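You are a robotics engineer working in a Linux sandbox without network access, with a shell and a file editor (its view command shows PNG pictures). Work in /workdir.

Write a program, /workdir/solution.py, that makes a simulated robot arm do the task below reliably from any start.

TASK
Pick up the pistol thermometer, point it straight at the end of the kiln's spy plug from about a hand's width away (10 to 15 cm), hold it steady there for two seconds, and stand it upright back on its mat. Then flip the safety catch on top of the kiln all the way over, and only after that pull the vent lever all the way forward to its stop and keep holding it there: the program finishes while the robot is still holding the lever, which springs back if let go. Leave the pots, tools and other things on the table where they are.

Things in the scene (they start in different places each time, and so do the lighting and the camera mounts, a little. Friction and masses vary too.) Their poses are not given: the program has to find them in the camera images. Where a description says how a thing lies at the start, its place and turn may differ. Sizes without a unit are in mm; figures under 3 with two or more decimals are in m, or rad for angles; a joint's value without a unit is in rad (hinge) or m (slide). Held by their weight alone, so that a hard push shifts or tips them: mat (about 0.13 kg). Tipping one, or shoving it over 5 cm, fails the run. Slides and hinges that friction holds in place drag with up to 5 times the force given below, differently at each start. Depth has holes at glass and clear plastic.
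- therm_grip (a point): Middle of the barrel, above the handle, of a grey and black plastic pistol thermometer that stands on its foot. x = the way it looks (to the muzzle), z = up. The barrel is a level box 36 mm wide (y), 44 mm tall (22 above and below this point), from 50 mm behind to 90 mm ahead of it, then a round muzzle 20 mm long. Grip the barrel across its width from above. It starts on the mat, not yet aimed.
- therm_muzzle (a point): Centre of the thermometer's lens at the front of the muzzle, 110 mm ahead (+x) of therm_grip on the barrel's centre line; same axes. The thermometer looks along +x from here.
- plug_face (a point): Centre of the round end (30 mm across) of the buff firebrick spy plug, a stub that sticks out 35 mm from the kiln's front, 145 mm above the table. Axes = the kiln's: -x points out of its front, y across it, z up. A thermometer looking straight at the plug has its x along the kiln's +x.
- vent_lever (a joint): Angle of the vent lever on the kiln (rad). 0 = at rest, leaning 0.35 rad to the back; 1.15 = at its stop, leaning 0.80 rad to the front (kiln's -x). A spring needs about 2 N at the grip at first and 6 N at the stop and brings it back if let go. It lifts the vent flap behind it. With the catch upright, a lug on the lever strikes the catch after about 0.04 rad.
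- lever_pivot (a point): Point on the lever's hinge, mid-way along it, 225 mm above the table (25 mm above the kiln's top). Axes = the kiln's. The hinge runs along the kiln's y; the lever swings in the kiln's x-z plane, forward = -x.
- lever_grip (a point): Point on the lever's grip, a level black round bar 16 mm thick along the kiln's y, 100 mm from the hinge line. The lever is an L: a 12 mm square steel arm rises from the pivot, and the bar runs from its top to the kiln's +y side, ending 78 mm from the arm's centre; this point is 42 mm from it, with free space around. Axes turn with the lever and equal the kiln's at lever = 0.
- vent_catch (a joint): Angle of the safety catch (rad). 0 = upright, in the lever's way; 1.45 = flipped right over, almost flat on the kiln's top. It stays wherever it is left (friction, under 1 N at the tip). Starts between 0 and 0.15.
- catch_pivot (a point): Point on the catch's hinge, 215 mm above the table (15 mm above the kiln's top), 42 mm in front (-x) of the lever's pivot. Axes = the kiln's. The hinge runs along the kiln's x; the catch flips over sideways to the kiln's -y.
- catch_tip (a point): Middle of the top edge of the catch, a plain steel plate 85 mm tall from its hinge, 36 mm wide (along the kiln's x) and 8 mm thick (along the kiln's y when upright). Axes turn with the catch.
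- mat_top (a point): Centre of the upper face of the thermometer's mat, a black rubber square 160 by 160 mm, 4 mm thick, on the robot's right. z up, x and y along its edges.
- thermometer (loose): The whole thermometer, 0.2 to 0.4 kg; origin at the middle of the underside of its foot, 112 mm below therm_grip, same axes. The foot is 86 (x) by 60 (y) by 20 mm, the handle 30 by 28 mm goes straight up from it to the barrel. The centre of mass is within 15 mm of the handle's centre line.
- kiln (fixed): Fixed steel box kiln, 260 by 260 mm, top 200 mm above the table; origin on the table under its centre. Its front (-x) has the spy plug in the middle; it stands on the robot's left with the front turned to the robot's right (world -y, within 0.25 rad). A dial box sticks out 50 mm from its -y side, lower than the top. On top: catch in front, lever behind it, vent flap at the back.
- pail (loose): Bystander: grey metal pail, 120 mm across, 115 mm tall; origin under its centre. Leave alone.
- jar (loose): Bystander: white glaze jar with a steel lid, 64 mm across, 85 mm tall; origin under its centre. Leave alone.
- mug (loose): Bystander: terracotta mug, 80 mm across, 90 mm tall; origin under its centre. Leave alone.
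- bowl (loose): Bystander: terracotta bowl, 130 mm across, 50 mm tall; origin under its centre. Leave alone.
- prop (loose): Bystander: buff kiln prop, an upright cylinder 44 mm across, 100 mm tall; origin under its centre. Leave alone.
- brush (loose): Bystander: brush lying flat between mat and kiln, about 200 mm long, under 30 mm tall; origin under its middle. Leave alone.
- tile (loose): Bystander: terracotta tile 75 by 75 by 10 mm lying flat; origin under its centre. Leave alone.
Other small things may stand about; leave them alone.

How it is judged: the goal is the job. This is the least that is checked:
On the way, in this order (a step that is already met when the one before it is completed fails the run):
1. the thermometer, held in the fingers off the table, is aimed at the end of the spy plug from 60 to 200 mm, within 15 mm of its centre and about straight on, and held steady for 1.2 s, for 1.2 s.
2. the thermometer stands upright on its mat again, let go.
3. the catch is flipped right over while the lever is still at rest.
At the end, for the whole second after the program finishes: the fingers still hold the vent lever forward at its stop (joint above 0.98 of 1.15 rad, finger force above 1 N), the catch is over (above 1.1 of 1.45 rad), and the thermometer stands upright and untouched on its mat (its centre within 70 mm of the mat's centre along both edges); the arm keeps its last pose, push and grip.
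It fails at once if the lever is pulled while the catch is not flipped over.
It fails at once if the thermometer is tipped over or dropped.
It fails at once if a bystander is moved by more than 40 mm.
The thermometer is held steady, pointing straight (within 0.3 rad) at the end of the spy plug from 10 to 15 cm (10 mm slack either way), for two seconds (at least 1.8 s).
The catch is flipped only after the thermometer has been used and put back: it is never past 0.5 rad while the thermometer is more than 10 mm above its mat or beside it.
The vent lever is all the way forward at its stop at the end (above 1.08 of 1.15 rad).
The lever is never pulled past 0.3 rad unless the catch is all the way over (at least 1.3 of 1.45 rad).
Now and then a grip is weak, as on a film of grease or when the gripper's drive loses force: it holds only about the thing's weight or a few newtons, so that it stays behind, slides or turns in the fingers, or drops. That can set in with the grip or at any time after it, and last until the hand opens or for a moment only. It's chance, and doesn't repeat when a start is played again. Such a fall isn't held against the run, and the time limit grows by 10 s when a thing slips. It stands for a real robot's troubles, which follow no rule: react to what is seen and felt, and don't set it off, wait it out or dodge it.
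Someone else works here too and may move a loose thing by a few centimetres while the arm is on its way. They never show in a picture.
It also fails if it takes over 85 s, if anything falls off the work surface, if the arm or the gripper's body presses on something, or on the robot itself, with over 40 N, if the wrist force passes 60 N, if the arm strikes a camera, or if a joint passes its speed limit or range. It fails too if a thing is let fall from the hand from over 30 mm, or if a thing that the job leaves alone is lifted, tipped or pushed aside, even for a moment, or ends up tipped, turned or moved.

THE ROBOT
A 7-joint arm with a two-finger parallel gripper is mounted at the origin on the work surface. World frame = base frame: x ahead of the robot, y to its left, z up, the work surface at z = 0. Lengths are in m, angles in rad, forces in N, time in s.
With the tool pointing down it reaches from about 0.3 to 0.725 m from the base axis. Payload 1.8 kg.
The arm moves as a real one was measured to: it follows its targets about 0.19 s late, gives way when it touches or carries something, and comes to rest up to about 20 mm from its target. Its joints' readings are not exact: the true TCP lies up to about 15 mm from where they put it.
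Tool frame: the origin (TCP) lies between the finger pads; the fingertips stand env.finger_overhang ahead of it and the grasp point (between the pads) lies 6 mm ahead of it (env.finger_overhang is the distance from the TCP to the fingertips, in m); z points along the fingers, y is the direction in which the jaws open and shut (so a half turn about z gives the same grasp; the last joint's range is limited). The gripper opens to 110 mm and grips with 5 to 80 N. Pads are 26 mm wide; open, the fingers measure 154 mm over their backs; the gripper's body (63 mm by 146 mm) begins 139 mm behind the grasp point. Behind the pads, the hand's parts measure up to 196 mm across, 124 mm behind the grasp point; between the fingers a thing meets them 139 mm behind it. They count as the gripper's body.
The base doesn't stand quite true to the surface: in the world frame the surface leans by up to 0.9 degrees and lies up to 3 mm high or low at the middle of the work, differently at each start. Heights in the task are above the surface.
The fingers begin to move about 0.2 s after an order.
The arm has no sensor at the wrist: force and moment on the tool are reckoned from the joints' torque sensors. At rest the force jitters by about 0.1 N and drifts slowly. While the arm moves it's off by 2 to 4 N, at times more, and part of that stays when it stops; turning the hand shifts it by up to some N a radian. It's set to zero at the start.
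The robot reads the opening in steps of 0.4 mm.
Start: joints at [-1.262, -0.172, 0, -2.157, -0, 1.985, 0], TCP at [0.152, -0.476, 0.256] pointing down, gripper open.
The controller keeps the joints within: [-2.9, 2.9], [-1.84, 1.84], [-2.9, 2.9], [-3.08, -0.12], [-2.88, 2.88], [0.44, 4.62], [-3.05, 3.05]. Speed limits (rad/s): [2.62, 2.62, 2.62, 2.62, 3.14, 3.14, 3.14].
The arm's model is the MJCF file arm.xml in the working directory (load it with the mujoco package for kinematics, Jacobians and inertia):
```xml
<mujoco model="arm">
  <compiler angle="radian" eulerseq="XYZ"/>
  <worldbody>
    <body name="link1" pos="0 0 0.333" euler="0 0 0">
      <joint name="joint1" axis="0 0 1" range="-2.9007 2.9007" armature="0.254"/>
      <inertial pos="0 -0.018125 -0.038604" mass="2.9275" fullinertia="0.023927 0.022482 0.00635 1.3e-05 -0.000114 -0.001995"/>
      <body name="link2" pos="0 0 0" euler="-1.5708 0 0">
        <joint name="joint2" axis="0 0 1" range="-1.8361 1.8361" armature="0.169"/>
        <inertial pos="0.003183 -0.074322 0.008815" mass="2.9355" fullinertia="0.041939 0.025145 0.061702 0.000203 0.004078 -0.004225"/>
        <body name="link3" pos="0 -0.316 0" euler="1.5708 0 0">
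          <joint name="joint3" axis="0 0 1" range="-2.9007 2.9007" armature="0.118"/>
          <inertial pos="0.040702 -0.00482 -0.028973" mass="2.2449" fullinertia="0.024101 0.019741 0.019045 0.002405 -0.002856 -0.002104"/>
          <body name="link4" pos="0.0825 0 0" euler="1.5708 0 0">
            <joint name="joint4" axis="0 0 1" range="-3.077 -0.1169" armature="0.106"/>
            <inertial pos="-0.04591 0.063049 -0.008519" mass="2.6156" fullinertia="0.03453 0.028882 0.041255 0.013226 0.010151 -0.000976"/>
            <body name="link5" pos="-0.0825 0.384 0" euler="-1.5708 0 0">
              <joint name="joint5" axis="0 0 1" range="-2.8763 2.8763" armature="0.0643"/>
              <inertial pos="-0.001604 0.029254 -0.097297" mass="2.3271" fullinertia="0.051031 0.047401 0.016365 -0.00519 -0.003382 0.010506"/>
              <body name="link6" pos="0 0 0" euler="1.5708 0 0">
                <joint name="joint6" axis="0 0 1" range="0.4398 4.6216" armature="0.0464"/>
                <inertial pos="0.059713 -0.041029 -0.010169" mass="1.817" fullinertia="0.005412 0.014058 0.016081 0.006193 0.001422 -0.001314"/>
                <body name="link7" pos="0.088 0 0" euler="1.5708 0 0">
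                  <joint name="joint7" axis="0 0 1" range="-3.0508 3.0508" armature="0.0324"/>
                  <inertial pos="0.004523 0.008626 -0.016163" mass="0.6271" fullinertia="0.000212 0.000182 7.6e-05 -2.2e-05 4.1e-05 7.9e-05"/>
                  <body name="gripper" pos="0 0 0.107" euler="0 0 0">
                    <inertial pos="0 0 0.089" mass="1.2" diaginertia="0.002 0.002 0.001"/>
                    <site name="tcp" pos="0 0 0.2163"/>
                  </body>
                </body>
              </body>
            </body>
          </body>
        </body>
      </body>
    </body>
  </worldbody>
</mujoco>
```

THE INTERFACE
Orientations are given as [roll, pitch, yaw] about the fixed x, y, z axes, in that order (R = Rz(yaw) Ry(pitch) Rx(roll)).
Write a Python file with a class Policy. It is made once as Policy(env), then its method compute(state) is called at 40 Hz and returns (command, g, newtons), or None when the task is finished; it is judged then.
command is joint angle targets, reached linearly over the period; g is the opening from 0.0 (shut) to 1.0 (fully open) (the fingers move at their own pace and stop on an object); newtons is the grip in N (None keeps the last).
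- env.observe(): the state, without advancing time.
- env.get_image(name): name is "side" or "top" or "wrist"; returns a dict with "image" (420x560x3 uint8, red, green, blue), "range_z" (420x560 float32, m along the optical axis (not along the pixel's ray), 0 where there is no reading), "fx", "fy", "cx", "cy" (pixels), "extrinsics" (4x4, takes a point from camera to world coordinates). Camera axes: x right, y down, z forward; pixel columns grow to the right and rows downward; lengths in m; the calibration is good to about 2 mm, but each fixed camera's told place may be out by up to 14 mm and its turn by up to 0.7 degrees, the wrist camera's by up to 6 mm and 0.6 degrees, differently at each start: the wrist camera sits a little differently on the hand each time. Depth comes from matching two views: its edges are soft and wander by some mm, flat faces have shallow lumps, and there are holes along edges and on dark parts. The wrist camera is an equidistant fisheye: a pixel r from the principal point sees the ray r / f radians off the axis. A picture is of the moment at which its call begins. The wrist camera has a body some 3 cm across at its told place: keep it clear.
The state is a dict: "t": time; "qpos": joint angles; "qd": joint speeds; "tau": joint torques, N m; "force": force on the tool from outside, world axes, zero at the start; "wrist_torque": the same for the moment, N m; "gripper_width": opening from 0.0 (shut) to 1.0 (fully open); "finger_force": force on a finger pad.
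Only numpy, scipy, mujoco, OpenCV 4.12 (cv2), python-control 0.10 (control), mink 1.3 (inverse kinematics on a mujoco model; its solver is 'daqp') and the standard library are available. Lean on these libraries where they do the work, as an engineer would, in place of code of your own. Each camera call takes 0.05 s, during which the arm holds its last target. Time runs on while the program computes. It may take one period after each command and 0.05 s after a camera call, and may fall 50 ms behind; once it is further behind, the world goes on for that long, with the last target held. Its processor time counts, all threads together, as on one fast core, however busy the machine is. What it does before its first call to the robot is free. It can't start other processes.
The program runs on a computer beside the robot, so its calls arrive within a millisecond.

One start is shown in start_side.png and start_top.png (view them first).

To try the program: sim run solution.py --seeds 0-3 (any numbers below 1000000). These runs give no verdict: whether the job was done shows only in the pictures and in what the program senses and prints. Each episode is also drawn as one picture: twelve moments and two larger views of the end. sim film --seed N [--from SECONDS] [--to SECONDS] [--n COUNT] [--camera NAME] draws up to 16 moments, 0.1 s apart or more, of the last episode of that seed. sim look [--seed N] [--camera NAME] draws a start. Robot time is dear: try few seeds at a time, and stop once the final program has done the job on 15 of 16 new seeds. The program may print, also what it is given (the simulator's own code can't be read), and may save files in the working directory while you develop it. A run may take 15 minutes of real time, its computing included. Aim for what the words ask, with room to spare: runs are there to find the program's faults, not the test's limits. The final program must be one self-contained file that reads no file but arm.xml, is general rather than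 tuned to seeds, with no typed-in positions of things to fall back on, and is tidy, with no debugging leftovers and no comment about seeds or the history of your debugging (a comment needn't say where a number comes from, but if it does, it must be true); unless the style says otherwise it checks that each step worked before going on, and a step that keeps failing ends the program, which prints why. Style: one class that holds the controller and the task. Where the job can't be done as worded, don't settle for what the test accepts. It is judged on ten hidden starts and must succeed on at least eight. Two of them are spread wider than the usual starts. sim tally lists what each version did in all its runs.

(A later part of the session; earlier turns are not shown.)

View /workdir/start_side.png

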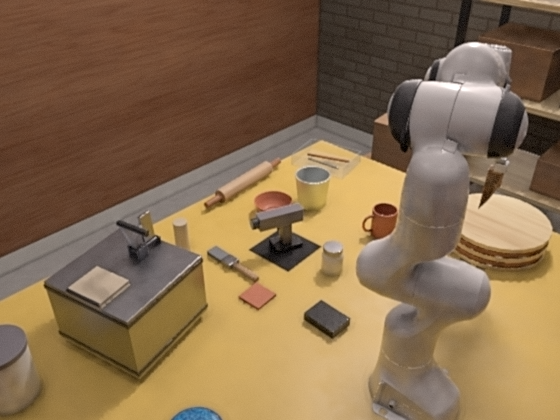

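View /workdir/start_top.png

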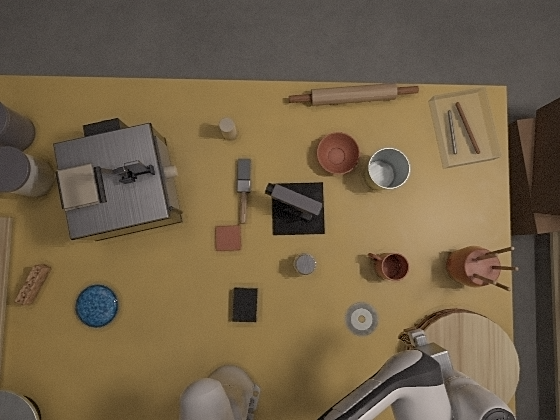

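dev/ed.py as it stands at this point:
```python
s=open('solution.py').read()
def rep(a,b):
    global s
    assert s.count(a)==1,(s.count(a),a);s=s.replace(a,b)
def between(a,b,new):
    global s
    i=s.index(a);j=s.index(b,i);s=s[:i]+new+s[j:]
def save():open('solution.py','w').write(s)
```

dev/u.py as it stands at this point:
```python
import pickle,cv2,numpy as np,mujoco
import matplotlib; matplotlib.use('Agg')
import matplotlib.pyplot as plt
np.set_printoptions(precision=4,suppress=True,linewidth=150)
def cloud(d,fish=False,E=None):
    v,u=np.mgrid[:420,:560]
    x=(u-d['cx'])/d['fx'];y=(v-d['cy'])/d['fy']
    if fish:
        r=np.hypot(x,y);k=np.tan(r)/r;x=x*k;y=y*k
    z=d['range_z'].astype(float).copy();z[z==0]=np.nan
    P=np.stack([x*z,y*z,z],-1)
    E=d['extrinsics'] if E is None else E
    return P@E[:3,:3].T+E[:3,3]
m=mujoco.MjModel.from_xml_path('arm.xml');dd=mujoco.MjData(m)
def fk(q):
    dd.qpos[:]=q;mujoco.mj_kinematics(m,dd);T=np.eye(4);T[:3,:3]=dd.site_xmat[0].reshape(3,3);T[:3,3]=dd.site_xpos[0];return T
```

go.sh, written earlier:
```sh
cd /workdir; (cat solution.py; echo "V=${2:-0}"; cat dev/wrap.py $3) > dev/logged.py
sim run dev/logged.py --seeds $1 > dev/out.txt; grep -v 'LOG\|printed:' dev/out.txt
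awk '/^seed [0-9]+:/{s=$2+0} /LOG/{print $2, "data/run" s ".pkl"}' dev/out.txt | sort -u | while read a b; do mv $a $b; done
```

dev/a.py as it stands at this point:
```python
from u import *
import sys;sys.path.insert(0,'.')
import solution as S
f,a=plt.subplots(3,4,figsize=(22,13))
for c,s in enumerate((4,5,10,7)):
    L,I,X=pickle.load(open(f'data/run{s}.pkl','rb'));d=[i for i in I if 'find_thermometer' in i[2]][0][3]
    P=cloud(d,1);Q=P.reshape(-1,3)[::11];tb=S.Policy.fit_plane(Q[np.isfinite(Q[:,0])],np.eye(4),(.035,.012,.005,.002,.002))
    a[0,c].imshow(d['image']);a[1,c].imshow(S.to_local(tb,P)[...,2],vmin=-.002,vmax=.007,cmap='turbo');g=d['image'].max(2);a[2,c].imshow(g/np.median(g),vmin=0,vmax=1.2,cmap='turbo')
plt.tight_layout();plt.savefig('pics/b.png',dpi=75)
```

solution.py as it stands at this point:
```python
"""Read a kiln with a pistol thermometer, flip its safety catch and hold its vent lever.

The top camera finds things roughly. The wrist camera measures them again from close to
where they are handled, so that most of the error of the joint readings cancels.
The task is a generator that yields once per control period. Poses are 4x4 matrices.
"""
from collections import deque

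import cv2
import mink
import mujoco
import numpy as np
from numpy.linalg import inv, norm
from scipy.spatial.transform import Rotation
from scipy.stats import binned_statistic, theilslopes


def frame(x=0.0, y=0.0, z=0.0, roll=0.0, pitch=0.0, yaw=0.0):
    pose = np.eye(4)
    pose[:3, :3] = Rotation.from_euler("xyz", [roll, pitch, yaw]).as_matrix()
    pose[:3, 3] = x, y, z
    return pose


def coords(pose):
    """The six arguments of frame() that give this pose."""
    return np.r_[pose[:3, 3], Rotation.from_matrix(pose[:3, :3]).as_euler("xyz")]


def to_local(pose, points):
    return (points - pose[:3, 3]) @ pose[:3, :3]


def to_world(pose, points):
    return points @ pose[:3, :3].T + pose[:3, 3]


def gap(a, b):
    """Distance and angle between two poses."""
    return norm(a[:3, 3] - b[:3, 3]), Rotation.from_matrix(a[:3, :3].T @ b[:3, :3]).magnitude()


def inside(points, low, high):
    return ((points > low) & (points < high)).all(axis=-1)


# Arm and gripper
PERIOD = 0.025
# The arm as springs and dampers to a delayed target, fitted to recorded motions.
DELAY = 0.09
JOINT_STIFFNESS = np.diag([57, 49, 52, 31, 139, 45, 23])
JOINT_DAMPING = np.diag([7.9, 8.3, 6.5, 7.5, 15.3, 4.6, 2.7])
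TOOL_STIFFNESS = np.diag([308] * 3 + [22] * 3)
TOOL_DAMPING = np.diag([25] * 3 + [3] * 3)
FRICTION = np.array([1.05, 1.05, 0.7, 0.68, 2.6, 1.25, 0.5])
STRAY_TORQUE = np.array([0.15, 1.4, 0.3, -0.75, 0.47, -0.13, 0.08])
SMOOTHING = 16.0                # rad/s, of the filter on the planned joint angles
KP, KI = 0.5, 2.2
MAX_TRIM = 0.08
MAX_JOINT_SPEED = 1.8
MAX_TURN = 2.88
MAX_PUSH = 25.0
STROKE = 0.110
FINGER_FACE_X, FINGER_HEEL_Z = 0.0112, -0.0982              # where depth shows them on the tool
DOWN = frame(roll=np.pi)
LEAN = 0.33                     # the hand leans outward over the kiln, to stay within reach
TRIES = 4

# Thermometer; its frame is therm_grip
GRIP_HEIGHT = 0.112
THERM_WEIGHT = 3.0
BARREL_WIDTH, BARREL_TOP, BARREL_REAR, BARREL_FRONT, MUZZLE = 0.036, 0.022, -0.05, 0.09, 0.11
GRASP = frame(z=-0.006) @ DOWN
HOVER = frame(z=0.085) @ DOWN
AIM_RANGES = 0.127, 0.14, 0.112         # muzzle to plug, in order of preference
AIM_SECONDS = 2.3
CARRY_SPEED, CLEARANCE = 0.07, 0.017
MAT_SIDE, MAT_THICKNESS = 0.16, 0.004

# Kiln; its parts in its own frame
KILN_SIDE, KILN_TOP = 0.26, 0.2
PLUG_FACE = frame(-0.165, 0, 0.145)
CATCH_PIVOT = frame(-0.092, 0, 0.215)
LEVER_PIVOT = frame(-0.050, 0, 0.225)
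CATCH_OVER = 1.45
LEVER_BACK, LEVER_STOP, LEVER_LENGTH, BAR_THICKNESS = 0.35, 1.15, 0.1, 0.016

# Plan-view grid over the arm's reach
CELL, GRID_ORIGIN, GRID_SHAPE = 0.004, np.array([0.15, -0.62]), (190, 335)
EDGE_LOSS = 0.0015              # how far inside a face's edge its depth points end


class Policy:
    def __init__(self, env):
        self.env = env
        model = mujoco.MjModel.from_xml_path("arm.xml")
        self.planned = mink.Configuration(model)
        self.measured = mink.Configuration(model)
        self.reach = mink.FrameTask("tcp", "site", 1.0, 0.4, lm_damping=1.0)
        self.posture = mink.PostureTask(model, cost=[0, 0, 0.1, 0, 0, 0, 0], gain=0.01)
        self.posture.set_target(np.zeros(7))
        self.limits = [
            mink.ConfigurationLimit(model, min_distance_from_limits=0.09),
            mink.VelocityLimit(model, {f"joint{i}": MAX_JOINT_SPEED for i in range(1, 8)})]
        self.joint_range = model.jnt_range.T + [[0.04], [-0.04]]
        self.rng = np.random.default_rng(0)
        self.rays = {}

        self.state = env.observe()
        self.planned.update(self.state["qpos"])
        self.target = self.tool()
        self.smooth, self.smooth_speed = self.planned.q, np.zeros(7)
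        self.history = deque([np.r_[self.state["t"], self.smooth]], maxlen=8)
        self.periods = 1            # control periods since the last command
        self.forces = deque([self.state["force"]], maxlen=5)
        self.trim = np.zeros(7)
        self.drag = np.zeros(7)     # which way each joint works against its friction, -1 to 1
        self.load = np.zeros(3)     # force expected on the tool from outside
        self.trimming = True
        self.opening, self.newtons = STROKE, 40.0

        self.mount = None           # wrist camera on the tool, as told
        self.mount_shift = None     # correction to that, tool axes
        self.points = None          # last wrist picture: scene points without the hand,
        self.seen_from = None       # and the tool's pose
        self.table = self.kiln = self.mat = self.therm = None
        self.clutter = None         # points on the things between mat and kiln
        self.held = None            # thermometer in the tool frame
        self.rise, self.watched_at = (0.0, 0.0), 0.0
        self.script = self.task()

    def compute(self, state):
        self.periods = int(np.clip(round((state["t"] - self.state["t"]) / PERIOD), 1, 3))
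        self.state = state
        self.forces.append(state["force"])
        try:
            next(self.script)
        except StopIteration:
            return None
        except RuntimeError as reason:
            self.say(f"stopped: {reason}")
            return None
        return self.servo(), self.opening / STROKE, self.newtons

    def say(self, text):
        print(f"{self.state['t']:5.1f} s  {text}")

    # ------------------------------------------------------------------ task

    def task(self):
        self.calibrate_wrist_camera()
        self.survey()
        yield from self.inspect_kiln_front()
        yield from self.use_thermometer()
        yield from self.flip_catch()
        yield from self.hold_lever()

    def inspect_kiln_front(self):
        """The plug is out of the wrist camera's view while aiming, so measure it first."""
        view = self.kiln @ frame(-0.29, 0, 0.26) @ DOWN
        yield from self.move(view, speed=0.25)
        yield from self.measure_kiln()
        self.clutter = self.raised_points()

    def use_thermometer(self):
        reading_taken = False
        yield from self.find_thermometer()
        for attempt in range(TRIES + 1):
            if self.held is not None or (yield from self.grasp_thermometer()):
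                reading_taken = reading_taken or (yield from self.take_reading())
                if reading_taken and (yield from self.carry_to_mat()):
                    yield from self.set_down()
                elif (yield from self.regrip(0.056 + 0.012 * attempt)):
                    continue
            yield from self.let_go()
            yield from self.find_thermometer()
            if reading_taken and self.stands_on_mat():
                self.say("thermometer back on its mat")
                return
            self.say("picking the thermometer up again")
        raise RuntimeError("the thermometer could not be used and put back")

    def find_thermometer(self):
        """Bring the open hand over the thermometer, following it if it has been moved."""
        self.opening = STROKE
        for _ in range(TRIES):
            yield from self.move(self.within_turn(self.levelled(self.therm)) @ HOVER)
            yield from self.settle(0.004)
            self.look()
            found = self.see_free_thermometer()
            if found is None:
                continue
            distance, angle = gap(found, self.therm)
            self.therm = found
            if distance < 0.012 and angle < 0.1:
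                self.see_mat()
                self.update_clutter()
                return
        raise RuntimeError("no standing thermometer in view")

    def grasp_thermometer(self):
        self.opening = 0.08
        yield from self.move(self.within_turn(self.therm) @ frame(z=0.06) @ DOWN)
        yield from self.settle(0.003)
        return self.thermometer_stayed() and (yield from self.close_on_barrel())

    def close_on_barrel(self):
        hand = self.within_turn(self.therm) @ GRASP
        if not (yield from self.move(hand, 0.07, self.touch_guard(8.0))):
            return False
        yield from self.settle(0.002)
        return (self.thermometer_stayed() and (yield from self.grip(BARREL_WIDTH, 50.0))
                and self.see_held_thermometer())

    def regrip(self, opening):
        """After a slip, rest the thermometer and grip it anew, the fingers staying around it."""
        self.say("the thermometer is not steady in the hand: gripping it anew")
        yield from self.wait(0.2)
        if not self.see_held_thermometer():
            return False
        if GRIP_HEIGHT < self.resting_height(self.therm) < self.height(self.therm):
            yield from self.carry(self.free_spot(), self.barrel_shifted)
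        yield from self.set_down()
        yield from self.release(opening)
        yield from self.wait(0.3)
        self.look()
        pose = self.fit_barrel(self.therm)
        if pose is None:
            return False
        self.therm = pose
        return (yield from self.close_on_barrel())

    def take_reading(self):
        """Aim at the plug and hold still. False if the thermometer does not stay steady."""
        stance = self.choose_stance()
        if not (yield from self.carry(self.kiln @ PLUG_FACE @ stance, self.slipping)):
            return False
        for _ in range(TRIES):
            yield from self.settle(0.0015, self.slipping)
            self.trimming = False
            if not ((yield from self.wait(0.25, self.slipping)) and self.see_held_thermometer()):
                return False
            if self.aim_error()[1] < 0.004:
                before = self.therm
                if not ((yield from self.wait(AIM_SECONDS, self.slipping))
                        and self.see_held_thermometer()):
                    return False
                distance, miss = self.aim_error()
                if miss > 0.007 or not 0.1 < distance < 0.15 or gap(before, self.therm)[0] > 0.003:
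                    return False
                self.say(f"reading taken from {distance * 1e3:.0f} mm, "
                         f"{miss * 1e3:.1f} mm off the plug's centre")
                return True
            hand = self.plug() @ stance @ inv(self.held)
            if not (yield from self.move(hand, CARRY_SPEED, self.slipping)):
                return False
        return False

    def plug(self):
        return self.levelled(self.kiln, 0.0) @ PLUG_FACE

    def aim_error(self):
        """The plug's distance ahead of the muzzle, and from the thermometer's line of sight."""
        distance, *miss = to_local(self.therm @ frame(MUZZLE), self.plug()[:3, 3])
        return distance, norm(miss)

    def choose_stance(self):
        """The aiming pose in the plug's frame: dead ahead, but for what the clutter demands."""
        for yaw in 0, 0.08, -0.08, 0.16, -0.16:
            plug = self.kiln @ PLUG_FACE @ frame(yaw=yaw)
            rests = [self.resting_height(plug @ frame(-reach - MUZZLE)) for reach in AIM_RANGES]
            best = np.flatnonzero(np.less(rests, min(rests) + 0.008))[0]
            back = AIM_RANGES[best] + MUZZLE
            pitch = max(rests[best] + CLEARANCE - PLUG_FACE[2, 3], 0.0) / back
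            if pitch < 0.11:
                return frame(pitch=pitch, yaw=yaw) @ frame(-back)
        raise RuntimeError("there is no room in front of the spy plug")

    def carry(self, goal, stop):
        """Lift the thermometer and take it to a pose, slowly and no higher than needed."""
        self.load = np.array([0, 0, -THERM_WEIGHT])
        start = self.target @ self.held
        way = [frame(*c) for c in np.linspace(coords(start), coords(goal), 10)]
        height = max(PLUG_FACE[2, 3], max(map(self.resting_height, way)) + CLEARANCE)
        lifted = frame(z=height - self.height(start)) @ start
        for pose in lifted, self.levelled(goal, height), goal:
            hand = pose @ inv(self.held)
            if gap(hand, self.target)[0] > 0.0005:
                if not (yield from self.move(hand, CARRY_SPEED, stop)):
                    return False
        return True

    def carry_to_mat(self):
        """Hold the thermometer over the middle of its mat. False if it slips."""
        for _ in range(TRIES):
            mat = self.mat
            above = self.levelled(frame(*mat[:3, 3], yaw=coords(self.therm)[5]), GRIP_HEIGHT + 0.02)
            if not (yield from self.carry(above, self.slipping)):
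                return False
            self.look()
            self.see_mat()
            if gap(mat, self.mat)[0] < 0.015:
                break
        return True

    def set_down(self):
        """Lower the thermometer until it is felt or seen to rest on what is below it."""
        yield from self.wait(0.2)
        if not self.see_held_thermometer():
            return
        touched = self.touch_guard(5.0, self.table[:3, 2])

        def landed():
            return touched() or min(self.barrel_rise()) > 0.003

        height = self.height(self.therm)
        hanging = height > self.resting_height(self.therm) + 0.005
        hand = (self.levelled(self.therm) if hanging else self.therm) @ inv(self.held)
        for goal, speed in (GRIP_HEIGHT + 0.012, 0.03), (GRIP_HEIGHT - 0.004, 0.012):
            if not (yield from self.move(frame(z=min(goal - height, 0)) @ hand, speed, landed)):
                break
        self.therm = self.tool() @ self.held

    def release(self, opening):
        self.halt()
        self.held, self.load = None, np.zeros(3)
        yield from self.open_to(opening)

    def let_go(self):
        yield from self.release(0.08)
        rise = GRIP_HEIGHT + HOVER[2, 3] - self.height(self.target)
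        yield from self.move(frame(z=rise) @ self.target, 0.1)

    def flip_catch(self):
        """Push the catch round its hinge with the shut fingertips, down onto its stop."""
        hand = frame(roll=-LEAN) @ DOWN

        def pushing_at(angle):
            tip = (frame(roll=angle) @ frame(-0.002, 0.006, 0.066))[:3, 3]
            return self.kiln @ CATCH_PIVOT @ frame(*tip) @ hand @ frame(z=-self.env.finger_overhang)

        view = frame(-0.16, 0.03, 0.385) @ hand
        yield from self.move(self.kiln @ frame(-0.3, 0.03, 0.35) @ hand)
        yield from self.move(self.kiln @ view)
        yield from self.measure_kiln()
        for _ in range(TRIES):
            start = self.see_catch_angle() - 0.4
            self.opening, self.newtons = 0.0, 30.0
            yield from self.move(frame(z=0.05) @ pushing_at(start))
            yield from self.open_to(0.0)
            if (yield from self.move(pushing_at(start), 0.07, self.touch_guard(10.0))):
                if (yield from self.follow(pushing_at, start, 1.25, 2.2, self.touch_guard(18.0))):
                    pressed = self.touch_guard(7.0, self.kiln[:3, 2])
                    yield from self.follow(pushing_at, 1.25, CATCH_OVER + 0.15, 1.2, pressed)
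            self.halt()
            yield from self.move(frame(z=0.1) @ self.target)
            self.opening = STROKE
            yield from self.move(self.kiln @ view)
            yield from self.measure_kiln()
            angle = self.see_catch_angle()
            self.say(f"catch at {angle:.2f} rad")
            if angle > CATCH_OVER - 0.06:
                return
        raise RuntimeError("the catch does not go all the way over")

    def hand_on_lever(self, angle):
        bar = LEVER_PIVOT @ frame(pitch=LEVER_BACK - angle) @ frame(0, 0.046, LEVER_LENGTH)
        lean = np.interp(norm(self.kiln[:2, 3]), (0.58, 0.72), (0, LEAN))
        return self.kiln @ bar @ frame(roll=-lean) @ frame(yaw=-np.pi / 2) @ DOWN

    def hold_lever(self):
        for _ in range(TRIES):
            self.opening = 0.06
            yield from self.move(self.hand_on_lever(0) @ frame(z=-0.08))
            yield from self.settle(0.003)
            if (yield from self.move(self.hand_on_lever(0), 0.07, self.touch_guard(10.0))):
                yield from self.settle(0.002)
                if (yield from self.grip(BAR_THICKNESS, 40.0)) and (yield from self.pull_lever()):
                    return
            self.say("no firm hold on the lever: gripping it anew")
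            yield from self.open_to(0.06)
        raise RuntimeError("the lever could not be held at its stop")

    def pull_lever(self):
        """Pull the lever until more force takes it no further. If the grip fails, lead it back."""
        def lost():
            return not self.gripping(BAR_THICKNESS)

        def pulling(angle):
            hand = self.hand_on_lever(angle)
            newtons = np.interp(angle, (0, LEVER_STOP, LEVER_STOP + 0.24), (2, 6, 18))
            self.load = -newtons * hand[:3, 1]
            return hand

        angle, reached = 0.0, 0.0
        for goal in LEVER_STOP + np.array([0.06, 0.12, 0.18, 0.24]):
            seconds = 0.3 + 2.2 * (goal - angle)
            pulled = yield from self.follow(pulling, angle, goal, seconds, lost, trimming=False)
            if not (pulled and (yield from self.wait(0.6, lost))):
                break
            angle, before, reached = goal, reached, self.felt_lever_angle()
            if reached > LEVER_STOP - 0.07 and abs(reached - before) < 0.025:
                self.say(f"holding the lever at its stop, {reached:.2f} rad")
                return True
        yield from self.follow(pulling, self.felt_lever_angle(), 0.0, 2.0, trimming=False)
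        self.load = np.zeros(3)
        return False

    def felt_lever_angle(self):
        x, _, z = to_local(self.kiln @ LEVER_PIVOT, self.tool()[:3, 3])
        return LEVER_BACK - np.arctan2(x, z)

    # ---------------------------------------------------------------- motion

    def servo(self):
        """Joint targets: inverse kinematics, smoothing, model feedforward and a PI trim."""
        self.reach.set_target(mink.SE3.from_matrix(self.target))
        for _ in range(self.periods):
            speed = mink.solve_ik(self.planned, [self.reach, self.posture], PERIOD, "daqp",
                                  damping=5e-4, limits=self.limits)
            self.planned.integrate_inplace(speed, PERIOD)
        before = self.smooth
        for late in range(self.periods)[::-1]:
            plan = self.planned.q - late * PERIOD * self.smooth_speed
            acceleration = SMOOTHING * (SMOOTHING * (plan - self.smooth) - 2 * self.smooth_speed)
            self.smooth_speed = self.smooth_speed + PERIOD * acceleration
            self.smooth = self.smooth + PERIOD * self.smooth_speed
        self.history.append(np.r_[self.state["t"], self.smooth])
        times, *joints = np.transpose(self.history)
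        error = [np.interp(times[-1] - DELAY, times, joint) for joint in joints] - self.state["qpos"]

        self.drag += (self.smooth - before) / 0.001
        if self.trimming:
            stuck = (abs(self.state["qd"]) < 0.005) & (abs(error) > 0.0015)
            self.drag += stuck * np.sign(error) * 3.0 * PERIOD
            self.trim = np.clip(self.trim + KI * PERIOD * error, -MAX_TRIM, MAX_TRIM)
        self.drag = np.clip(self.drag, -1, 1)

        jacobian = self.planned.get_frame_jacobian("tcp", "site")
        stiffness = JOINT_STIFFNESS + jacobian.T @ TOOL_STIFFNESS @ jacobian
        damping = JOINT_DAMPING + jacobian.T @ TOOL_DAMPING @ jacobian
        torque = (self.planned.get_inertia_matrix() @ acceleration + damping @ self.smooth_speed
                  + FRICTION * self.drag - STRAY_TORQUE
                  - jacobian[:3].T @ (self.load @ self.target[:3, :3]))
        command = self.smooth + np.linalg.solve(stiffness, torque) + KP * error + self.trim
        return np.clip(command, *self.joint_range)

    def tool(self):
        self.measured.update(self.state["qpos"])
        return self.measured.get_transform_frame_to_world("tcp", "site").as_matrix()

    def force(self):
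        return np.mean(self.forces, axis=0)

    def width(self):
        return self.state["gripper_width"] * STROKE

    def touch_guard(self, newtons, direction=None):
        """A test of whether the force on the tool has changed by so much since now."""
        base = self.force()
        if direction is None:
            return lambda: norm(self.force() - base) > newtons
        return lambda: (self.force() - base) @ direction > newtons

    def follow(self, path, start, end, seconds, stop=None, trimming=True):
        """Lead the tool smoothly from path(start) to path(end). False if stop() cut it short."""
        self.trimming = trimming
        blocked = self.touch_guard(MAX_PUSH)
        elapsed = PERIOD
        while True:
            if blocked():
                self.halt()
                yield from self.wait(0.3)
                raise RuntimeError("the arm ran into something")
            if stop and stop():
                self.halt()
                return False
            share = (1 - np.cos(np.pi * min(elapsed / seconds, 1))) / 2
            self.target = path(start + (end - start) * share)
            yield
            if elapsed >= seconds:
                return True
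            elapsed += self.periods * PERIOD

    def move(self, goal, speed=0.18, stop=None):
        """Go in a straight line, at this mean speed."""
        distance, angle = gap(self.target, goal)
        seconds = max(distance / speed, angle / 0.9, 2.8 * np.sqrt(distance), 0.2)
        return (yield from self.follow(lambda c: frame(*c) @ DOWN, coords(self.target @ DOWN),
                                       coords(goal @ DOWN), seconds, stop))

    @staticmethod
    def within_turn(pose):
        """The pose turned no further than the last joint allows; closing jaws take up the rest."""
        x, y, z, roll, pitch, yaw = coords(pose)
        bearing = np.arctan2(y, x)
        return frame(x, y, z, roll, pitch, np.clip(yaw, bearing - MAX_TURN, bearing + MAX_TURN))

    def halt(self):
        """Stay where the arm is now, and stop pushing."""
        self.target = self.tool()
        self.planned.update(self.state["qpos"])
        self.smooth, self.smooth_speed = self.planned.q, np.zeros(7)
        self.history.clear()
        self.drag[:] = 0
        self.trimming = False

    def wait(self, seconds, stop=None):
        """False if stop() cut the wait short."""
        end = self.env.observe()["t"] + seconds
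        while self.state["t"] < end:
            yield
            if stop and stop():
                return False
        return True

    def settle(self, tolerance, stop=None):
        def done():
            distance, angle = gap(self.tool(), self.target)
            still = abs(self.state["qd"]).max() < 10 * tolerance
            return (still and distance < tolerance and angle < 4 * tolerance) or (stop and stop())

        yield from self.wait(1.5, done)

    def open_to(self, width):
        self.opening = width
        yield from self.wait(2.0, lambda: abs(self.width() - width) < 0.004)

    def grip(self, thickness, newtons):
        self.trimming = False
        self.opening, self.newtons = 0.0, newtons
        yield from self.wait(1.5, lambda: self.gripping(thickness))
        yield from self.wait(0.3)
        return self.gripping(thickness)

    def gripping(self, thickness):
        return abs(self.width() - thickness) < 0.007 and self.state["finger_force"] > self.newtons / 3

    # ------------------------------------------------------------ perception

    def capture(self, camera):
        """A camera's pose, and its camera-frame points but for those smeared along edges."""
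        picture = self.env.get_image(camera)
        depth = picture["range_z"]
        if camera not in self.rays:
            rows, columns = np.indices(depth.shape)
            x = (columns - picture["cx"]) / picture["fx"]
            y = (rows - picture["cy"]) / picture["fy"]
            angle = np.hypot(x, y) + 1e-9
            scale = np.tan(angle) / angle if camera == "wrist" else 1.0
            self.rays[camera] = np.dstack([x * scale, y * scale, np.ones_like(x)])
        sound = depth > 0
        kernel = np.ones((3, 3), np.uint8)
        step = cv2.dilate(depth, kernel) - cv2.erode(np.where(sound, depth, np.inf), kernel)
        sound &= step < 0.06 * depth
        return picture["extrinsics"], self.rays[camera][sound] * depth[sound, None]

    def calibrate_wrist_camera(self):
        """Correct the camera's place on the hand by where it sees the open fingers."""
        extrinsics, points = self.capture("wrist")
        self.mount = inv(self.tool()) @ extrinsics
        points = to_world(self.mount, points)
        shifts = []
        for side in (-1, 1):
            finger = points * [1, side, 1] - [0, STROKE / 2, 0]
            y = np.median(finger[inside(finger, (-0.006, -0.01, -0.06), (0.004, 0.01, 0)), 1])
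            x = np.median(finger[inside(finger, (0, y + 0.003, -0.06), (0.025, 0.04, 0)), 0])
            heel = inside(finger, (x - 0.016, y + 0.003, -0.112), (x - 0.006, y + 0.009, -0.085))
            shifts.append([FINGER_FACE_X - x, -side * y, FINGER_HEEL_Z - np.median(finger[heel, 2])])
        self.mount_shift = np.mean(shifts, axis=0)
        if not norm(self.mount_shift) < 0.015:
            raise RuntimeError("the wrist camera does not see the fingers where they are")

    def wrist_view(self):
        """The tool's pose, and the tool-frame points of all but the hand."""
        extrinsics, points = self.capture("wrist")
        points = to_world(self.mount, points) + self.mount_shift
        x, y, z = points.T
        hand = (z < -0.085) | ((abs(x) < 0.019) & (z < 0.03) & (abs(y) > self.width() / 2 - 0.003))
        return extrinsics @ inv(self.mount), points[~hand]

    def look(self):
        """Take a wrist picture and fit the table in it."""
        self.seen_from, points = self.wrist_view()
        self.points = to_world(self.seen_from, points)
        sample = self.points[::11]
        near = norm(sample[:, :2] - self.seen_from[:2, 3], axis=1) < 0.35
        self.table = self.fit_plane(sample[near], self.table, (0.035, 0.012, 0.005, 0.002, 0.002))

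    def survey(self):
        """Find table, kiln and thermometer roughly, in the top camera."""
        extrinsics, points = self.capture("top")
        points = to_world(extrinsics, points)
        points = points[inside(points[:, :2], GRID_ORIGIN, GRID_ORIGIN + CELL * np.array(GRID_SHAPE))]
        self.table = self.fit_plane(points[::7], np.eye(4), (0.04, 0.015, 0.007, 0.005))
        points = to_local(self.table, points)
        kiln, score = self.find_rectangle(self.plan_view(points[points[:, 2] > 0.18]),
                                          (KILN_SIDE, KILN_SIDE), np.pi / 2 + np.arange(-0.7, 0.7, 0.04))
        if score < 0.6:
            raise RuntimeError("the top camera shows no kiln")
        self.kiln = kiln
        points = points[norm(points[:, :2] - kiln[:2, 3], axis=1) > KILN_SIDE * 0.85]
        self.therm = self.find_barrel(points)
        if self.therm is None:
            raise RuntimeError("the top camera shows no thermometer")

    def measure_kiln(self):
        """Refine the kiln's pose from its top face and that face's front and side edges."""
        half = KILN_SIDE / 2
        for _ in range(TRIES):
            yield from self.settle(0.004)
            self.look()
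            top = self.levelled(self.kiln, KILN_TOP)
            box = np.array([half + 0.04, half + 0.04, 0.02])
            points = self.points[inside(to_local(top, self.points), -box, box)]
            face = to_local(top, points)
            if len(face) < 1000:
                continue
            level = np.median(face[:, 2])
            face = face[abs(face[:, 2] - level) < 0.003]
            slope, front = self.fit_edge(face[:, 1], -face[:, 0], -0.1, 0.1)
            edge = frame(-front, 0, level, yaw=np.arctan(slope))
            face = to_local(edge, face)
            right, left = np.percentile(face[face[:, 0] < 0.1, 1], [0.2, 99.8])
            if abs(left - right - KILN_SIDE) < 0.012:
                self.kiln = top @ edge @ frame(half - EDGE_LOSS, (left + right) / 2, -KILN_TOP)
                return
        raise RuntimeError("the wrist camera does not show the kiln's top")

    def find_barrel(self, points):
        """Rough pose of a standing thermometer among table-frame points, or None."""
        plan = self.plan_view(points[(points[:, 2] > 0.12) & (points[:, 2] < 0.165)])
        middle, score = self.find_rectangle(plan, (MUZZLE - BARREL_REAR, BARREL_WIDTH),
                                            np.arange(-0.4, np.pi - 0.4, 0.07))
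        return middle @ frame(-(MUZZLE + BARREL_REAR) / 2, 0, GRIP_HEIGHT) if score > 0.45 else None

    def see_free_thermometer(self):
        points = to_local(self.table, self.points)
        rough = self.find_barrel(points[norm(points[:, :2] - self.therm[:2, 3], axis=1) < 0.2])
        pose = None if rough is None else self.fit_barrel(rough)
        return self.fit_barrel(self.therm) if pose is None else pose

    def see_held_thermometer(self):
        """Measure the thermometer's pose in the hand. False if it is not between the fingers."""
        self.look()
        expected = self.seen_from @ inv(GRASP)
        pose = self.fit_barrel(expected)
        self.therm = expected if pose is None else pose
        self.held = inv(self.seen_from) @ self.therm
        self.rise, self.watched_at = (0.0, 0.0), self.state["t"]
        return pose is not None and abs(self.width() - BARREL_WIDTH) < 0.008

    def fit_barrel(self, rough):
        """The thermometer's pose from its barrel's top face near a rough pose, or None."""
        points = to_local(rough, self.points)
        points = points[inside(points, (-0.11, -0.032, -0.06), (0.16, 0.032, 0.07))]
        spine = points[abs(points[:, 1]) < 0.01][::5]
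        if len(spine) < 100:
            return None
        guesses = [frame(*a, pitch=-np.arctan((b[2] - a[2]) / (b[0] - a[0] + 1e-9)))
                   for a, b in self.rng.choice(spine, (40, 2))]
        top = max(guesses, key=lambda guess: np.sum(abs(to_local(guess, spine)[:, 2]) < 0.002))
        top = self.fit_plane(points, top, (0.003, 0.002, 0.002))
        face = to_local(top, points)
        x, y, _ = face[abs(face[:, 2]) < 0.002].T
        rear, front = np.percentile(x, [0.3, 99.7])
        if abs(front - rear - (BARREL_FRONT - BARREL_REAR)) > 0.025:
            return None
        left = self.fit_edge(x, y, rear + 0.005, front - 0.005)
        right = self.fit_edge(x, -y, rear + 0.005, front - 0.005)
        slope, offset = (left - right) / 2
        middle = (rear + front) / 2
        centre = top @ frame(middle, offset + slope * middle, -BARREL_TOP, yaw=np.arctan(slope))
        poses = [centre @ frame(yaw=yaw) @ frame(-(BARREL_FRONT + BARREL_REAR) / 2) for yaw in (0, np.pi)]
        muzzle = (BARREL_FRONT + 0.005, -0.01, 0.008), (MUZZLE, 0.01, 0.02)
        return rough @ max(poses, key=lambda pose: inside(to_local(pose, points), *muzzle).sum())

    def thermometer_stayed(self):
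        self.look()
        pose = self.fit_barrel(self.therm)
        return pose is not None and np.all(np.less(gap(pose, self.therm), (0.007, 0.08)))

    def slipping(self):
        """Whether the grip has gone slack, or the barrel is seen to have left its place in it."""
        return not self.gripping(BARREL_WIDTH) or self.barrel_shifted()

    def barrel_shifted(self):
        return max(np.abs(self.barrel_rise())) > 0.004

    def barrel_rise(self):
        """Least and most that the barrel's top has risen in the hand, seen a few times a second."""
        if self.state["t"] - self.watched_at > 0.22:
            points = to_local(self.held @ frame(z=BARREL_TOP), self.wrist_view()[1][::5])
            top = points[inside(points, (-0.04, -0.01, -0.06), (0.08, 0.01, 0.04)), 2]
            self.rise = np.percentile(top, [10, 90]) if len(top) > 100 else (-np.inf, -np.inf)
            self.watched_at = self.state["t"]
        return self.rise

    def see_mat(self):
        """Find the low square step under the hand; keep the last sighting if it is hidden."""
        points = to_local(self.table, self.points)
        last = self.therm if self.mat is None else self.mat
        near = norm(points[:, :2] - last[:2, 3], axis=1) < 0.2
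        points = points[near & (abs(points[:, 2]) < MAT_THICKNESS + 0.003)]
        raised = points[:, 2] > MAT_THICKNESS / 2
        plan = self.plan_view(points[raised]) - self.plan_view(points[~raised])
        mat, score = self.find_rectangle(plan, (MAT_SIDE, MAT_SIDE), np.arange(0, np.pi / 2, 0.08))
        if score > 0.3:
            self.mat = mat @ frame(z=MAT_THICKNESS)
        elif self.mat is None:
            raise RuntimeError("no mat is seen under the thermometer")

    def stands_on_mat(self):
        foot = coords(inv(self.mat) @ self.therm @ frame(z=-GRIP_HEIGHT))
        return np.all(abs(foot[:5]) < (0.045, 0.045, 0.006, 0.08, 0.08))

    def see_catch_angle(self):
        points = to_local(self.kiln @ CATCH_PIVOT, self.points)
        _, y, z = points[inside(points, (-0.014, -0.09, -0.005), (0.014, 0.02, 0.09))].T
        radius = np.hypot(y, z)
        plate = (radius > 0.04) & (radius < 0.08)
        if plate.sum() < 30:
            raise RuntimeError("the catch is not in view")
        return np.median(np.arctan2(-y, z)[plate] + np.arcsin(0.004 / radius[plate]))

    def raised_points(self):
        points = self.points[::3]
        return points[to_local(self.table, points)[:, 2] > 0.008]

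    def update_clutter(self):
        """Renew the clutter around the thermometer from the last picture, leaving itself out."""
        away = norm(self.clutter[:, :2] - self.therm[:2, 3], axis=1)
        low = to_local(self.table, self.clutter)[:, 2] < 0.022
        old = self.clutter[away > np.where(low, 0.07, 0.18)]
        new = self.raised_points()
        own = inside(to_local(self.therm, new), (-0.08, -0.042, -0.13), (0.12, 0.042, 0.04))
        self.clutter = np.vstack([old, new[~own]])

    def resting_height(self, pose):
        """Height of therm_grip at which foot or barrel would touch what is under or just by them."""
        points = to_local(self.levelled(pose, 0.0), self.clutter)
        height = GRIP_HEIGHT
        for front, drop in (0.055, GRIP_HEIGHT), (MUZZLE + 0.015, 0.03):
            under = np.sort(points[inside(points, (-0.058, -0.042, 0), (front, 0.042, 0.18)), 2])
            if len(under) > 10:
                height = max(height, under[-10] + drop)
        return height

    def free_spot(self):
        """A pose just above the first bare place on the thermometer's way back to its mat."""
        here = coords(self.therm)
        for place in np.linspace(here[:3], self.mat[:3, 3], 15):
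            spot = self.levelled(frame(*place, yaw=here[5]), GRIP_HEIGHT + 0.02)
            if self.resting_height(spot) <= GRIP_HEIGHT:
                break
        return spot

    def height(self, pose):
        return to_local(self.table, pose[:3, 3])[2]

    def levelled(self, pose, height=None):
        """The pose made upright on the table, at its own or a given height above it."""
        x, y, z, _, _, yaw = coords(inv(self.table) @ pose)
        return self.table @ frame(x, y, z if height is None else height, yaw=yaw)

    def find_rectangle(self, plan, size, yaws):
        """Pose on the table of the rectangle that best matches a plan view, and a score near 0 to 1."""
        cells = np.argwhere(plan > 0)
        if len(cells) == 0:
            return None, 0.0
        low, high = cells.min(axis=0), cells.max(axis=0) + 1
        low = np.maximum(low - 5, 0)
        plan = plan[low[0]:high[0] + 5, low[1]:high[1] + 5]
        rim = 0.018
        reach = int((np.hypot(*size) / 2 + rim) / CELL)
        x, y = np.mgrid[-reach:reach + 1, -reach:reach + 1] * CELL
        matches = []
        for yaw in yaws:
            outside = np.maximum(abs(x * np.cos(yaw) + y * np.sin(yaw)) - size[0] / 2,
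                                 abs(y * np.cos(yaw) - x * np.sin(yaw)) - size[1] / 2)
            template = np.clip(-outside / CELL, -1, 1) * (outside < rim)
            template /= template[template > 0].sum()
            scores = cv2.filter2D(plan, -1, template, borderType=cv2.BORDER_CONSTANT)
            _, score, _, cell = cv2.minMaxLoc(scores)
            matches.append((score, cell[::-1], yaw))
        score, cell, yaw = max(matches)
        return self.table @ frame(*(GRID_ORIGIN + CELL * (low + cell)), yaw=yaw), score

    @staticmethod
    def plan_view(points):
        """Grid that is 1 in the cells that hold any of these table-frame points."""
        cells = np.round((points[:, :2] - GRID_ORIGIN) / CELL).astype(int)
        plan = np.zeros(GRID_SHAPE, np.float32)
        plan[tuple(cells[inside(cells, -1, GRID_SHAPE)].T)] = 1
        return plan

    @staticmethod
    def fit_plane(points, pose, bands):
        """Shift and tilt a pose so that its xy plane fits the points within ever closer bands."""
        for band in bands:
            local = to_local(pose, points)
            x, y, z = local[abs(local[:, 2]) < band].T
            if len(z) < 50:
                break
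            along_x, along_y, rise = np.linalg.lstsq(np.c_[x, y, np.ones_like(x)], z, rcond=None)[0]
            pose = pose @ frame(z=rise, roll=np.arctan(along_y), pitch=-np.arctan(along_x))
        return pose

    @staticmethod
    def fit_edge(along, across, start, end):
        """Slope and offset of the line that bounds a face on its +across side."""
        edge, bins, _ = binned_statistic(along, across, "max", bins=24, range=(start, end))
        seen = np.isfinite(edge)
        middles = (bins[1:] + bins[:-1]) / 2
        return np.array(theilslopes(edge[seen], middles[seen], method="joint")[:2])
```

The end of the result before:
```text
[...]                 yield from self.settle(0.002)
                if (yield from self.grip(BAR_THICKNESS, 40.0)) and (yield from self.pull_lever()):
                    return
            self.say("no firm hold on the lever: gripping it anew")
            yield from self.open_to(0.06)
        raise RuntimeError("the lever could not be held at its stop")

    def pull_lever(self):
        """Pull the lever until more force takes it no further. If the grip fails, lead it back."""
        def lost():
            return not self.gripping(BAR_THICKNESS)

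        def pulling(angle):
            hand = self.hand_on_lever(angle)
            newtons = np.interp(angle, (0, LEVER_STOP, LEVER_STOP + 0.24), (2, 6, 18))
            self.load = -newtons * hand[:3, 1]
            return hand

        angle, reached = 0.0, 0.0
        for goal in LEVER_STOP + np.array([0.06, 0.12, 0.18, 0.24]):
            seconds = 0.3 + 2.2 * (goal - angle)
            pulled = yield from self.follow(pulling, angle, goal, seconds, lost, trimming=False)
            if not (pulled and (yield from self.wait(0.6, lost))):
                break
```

```bash
cd /workdir; cat > dev/e8.py <<'E'
from ed import *
rep('''# Arm and gripper
PERIOD = 0.025
# The arm as springs and dampers to a delayed target, fitted to recorded motions.''','''# The arm as springs and dampers to a delayed target, after a fit to recorded motions''')
rep('SMOOTHING = 16.0 ','\n# Controller and gripper\nPERIOD = 0.025\nSMOOTHING = 16.0 ')
rep('MAX_TURN = 2.88\n','MAX_TURN = 2.88                 # of the hand about the vertical, from facing outward\n')
save()
E
python dev/e8.py; sim run solution.py --seeds 100-107 | grep -v 'printed'; sim tally | tail -2
```

```text
seed 100: ran (4.9 s, 0.23 s of it while the program computed)
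  peaks (forces smoothed over 0.04 s; joint_speed as a share of its limit): {'wrist_N': 0.78, 'joint_speed': 0.3}
      3.5 s  stopped: the wrist camera does not show the kiln's top
seed 101: ran (48.22 s, 0.32 s of it while the program computed)
  peaks (forces smoothed over 0.04 s; joint_speed as a share of its limit): {'wrist_N': 15.94, 'joint_speed': 0.58}
     10.4 s  picking the thermometer up again
     20.3 s  reading taken from 128 mm, 1.5 mm off the plug's centre
     27.3 s  thermometer back on its mat
     37.3 s  catch at 1.45 rad
     46.9 s  holding the lever at its stop, 1.18 rad
seed 102: ran (39.55 s, 0.25 s of it while the program computed)
  peaks (forces smoothed over 0.04 s; joint_speed as a share of its limit): {'wrist_N': 14.77, 'joint_speed': 0.55}
     14.0 s  reading taken from 127 mm, 1.3 mm off the plug's centre
     19.8 s  thermometer back on its mat
     29.6 s  catch at 1.46 rad
     38.2 s  holding the lever at its stop, 1.19 rad
seed 103: ran (41.98 s, 0.26 s of it while the program computed)
  peaks (forces smoothed over 0.04 s; joint_speed as a share of its limit): {'wrist_N': 15.45, 'joint_speed': 0.58}
     14.6 s  reading taken from 128 mm, 0.7 mm off the plug's centre
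     21.0 s  thermometer back on its mat
     30.8 s  catch at 1.45 rad
     40.7 s  holding the lever at its stop, 1.19 rad
seed 104: ran (42.7 s, 0.33 s of it while the program computed)
  peaks (forces smoothed over 0.04 s; joint_speed as a share of its limit): {'wrist_N': 15.82, 'joint_speed': 0.58}
     15.4 s  reading taken from 128 mm, 1.3 mm off the plug's centre
     22.6 s  thermometer back on its mat
     32.9 s  catch at 1.45 rad
     41.4 s  holding the lever at its stop, 1.18 rad
seed 105: ran (42.73 s, 0.31 s of it while the program computed)
  peaks (forces smoothed over 0.04 s; joint_speed as a share of its limit): {'wrist_N': 16.34, 'joint_speed': 0.58}
     15.6 s  reading taken from 128 mm, 1.3 mm off the plug's centre
     22.7 s  thermometer back on its mat
     32.9 s  catch at 1.46 rad
     41.4 s  holding the lever at its stop, 1.17 rad
seed 106: ran (44.78 s, 0.28 s of it while the program computed)
  peaks (forces smoothed over 0.04 s; joint_speed as a share of its limit): {'wrist_N': 15.72, 'joint_speed': 0.58}
     17.4 s  reading taken from 128 mm, 1.3 mm off the plug's centre
     24.4 s  thermometer back on its mat
     34.4 s  catch at 1.45 rad
     43.5 s  holding the lever at its stop, 1.18 rad
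seed 107: ran (5.01 s, 0.23 s of it while the program computed)
  peaks (forces smoothed over 0.04 s; joint_speed as a share of its limit): {'wrist_N': 0.75, 'joint_speed': 0.28}
      3.7 s  stopped: the wrist camera does not show the kiln's top
seed 100 drawn, picture: /workdir/pics/film_47_100.png
seed 101 drawn, picture: /workdir/pics/film_47_101.png
seed 102 drawn, picture: /workdir/pics/film_47_102.png
seed 103 drawn, picture: /workdir/pics/film_47_103.png
seed 104 drawn, picture: /workdir/pics/film_47_104.png
seed 105 drawn, picture: /workdir/pics/film_47_105.png
seed 106 drawn, picture: /workdir/pics/film_47_106.png
seed 107 drawn, picture: /workdir/pics/film_47_107.png
8 run
version 16, dev/logged.py: 1 runs, on seeds 8; peak wrist force 16 N, highest fall 7 mm, largest shift of a thing to be left alone 4 mm
version 17, solution.py as it stands: 8 runs, on seeds 100-107; peak wrist force 16 N, highest fall 0 mm, largest shift of a thing to be left alone 0 mm
```

```bash
cd /workdir; bash dev/go.sh 100 1;bash dev/go.sh 107 1; cat > dev/a.py <<'E'
from u import *
import sys;sys.path.insert(0,'.')
import solution as S
f,a=plt.subplots(2,3,figsize=(22,13))
for c,s in enumerate((100,107)):
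    L,I,X=pickle.load(open(f'data/run{s}.pkl','rb'));d=[i for i in I if 'inspect_kiln_front' in i[2]][0][3]
    a[c,0].imshow(d['image']);Q=S.to_local(X['table'],cloud(d,1));a[c,1].imshow(Q[...,2],vmin=.17,vmax=.23,cmap='turbo')
    k=abs(Q[...,2]-.2)<.005;Q=S.to_local(X['kiln'],cloud(d,1))[k];a[c,2].plot(-Q[:,1],Q[:,0],'.',ms=1);a[c,2].axis('equal')
plt.tight_layout();plt.savefig('pics/b.png',dpi=70)
E
python dev/a.py
```

View /workdir/pics/b.png

```bash
cd /workdir; sim film --seed 101 --from 6.5 --to 13 --n 12 --camera wrist
```

```text
seed 100: ran (4.91 s, 0.23 s of it while the program computed)
  peaks (forces smoothed over 0.04 s; joint_speed as a share of its limit): {'wrist_N': 0.79, 'joint_speed': 0.3}
      0.0 s    rect 0.26 0.91 [0.5819 0.3    1.3509]
      0.0 s    rect 0.036 0.91 [ 0.586  -0.212   1.5601]
      3.6 s  stopped: the wrist camera does not show the kiln's top
seed 100 drawn, picture: /workdir/pics/film_48_100.png
1 run
seed 107: ran (5.03 s, 0.26 s of it while the program computed)
  peaks (forces smoothed over 0.04 s; joint_speed as a share of its limit): {'wrist_N': 0.74, 'joint_speed': 0.28}
      0.0 s    rect 0.26 0.91 [0.554  0.2919 1.4308]
      0.0 s    rect 0.036 0.90 [ 0.626 -0.312  1.28 ]
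      3.7 s  stopped: the wrist camera does not show the kiln's top
seed 107 drawn, picture: /workdir/pics/film_49_107.png
1 run
```

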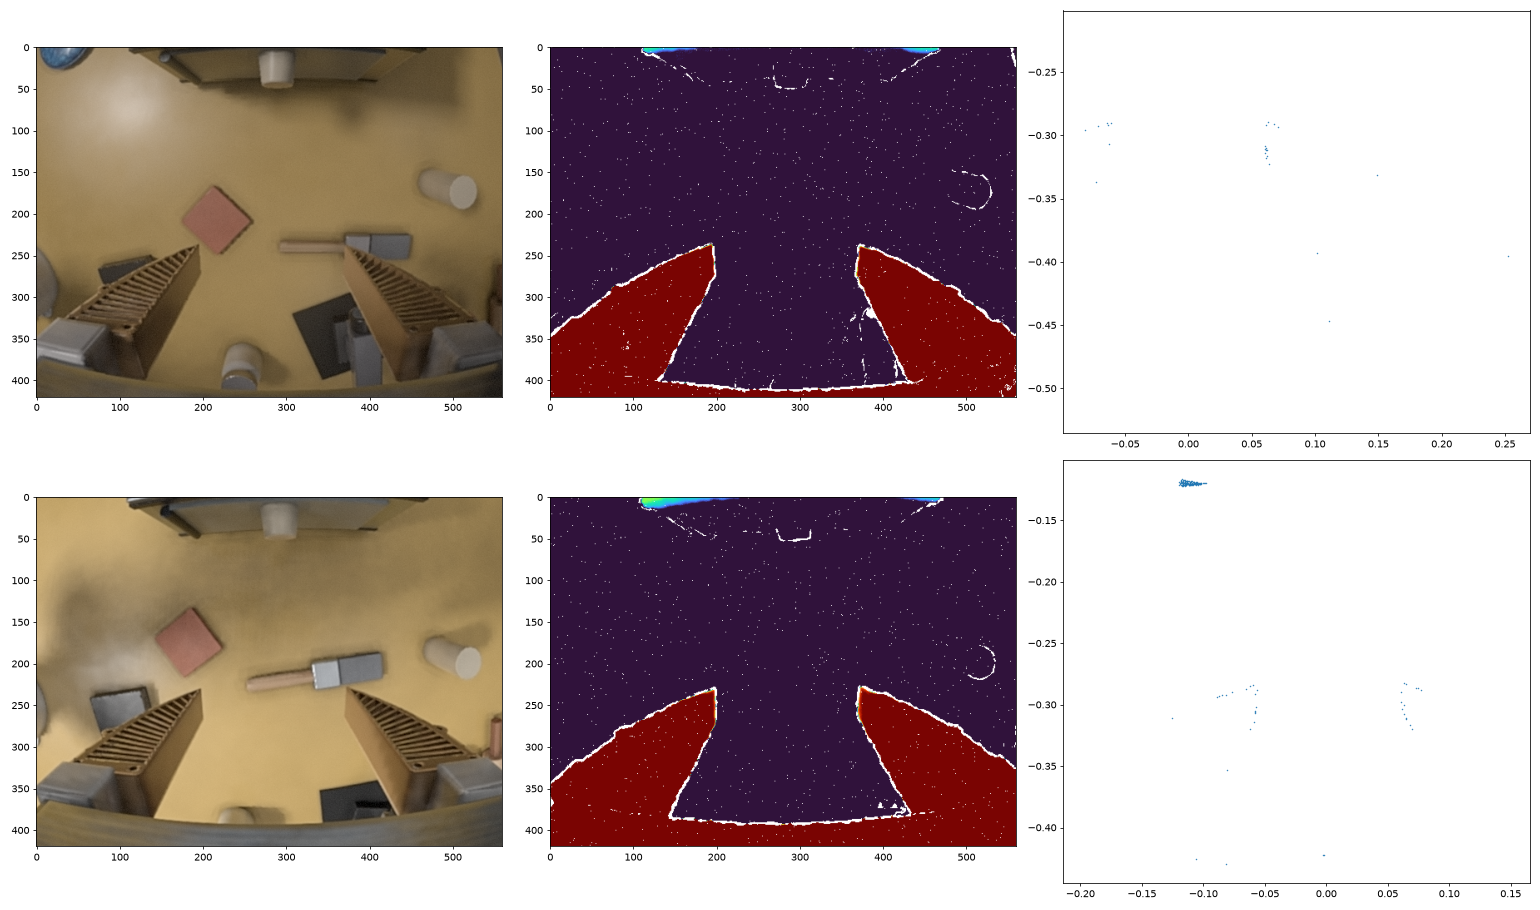

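```text
picture: /workdir/pics/part_0_101.png
```

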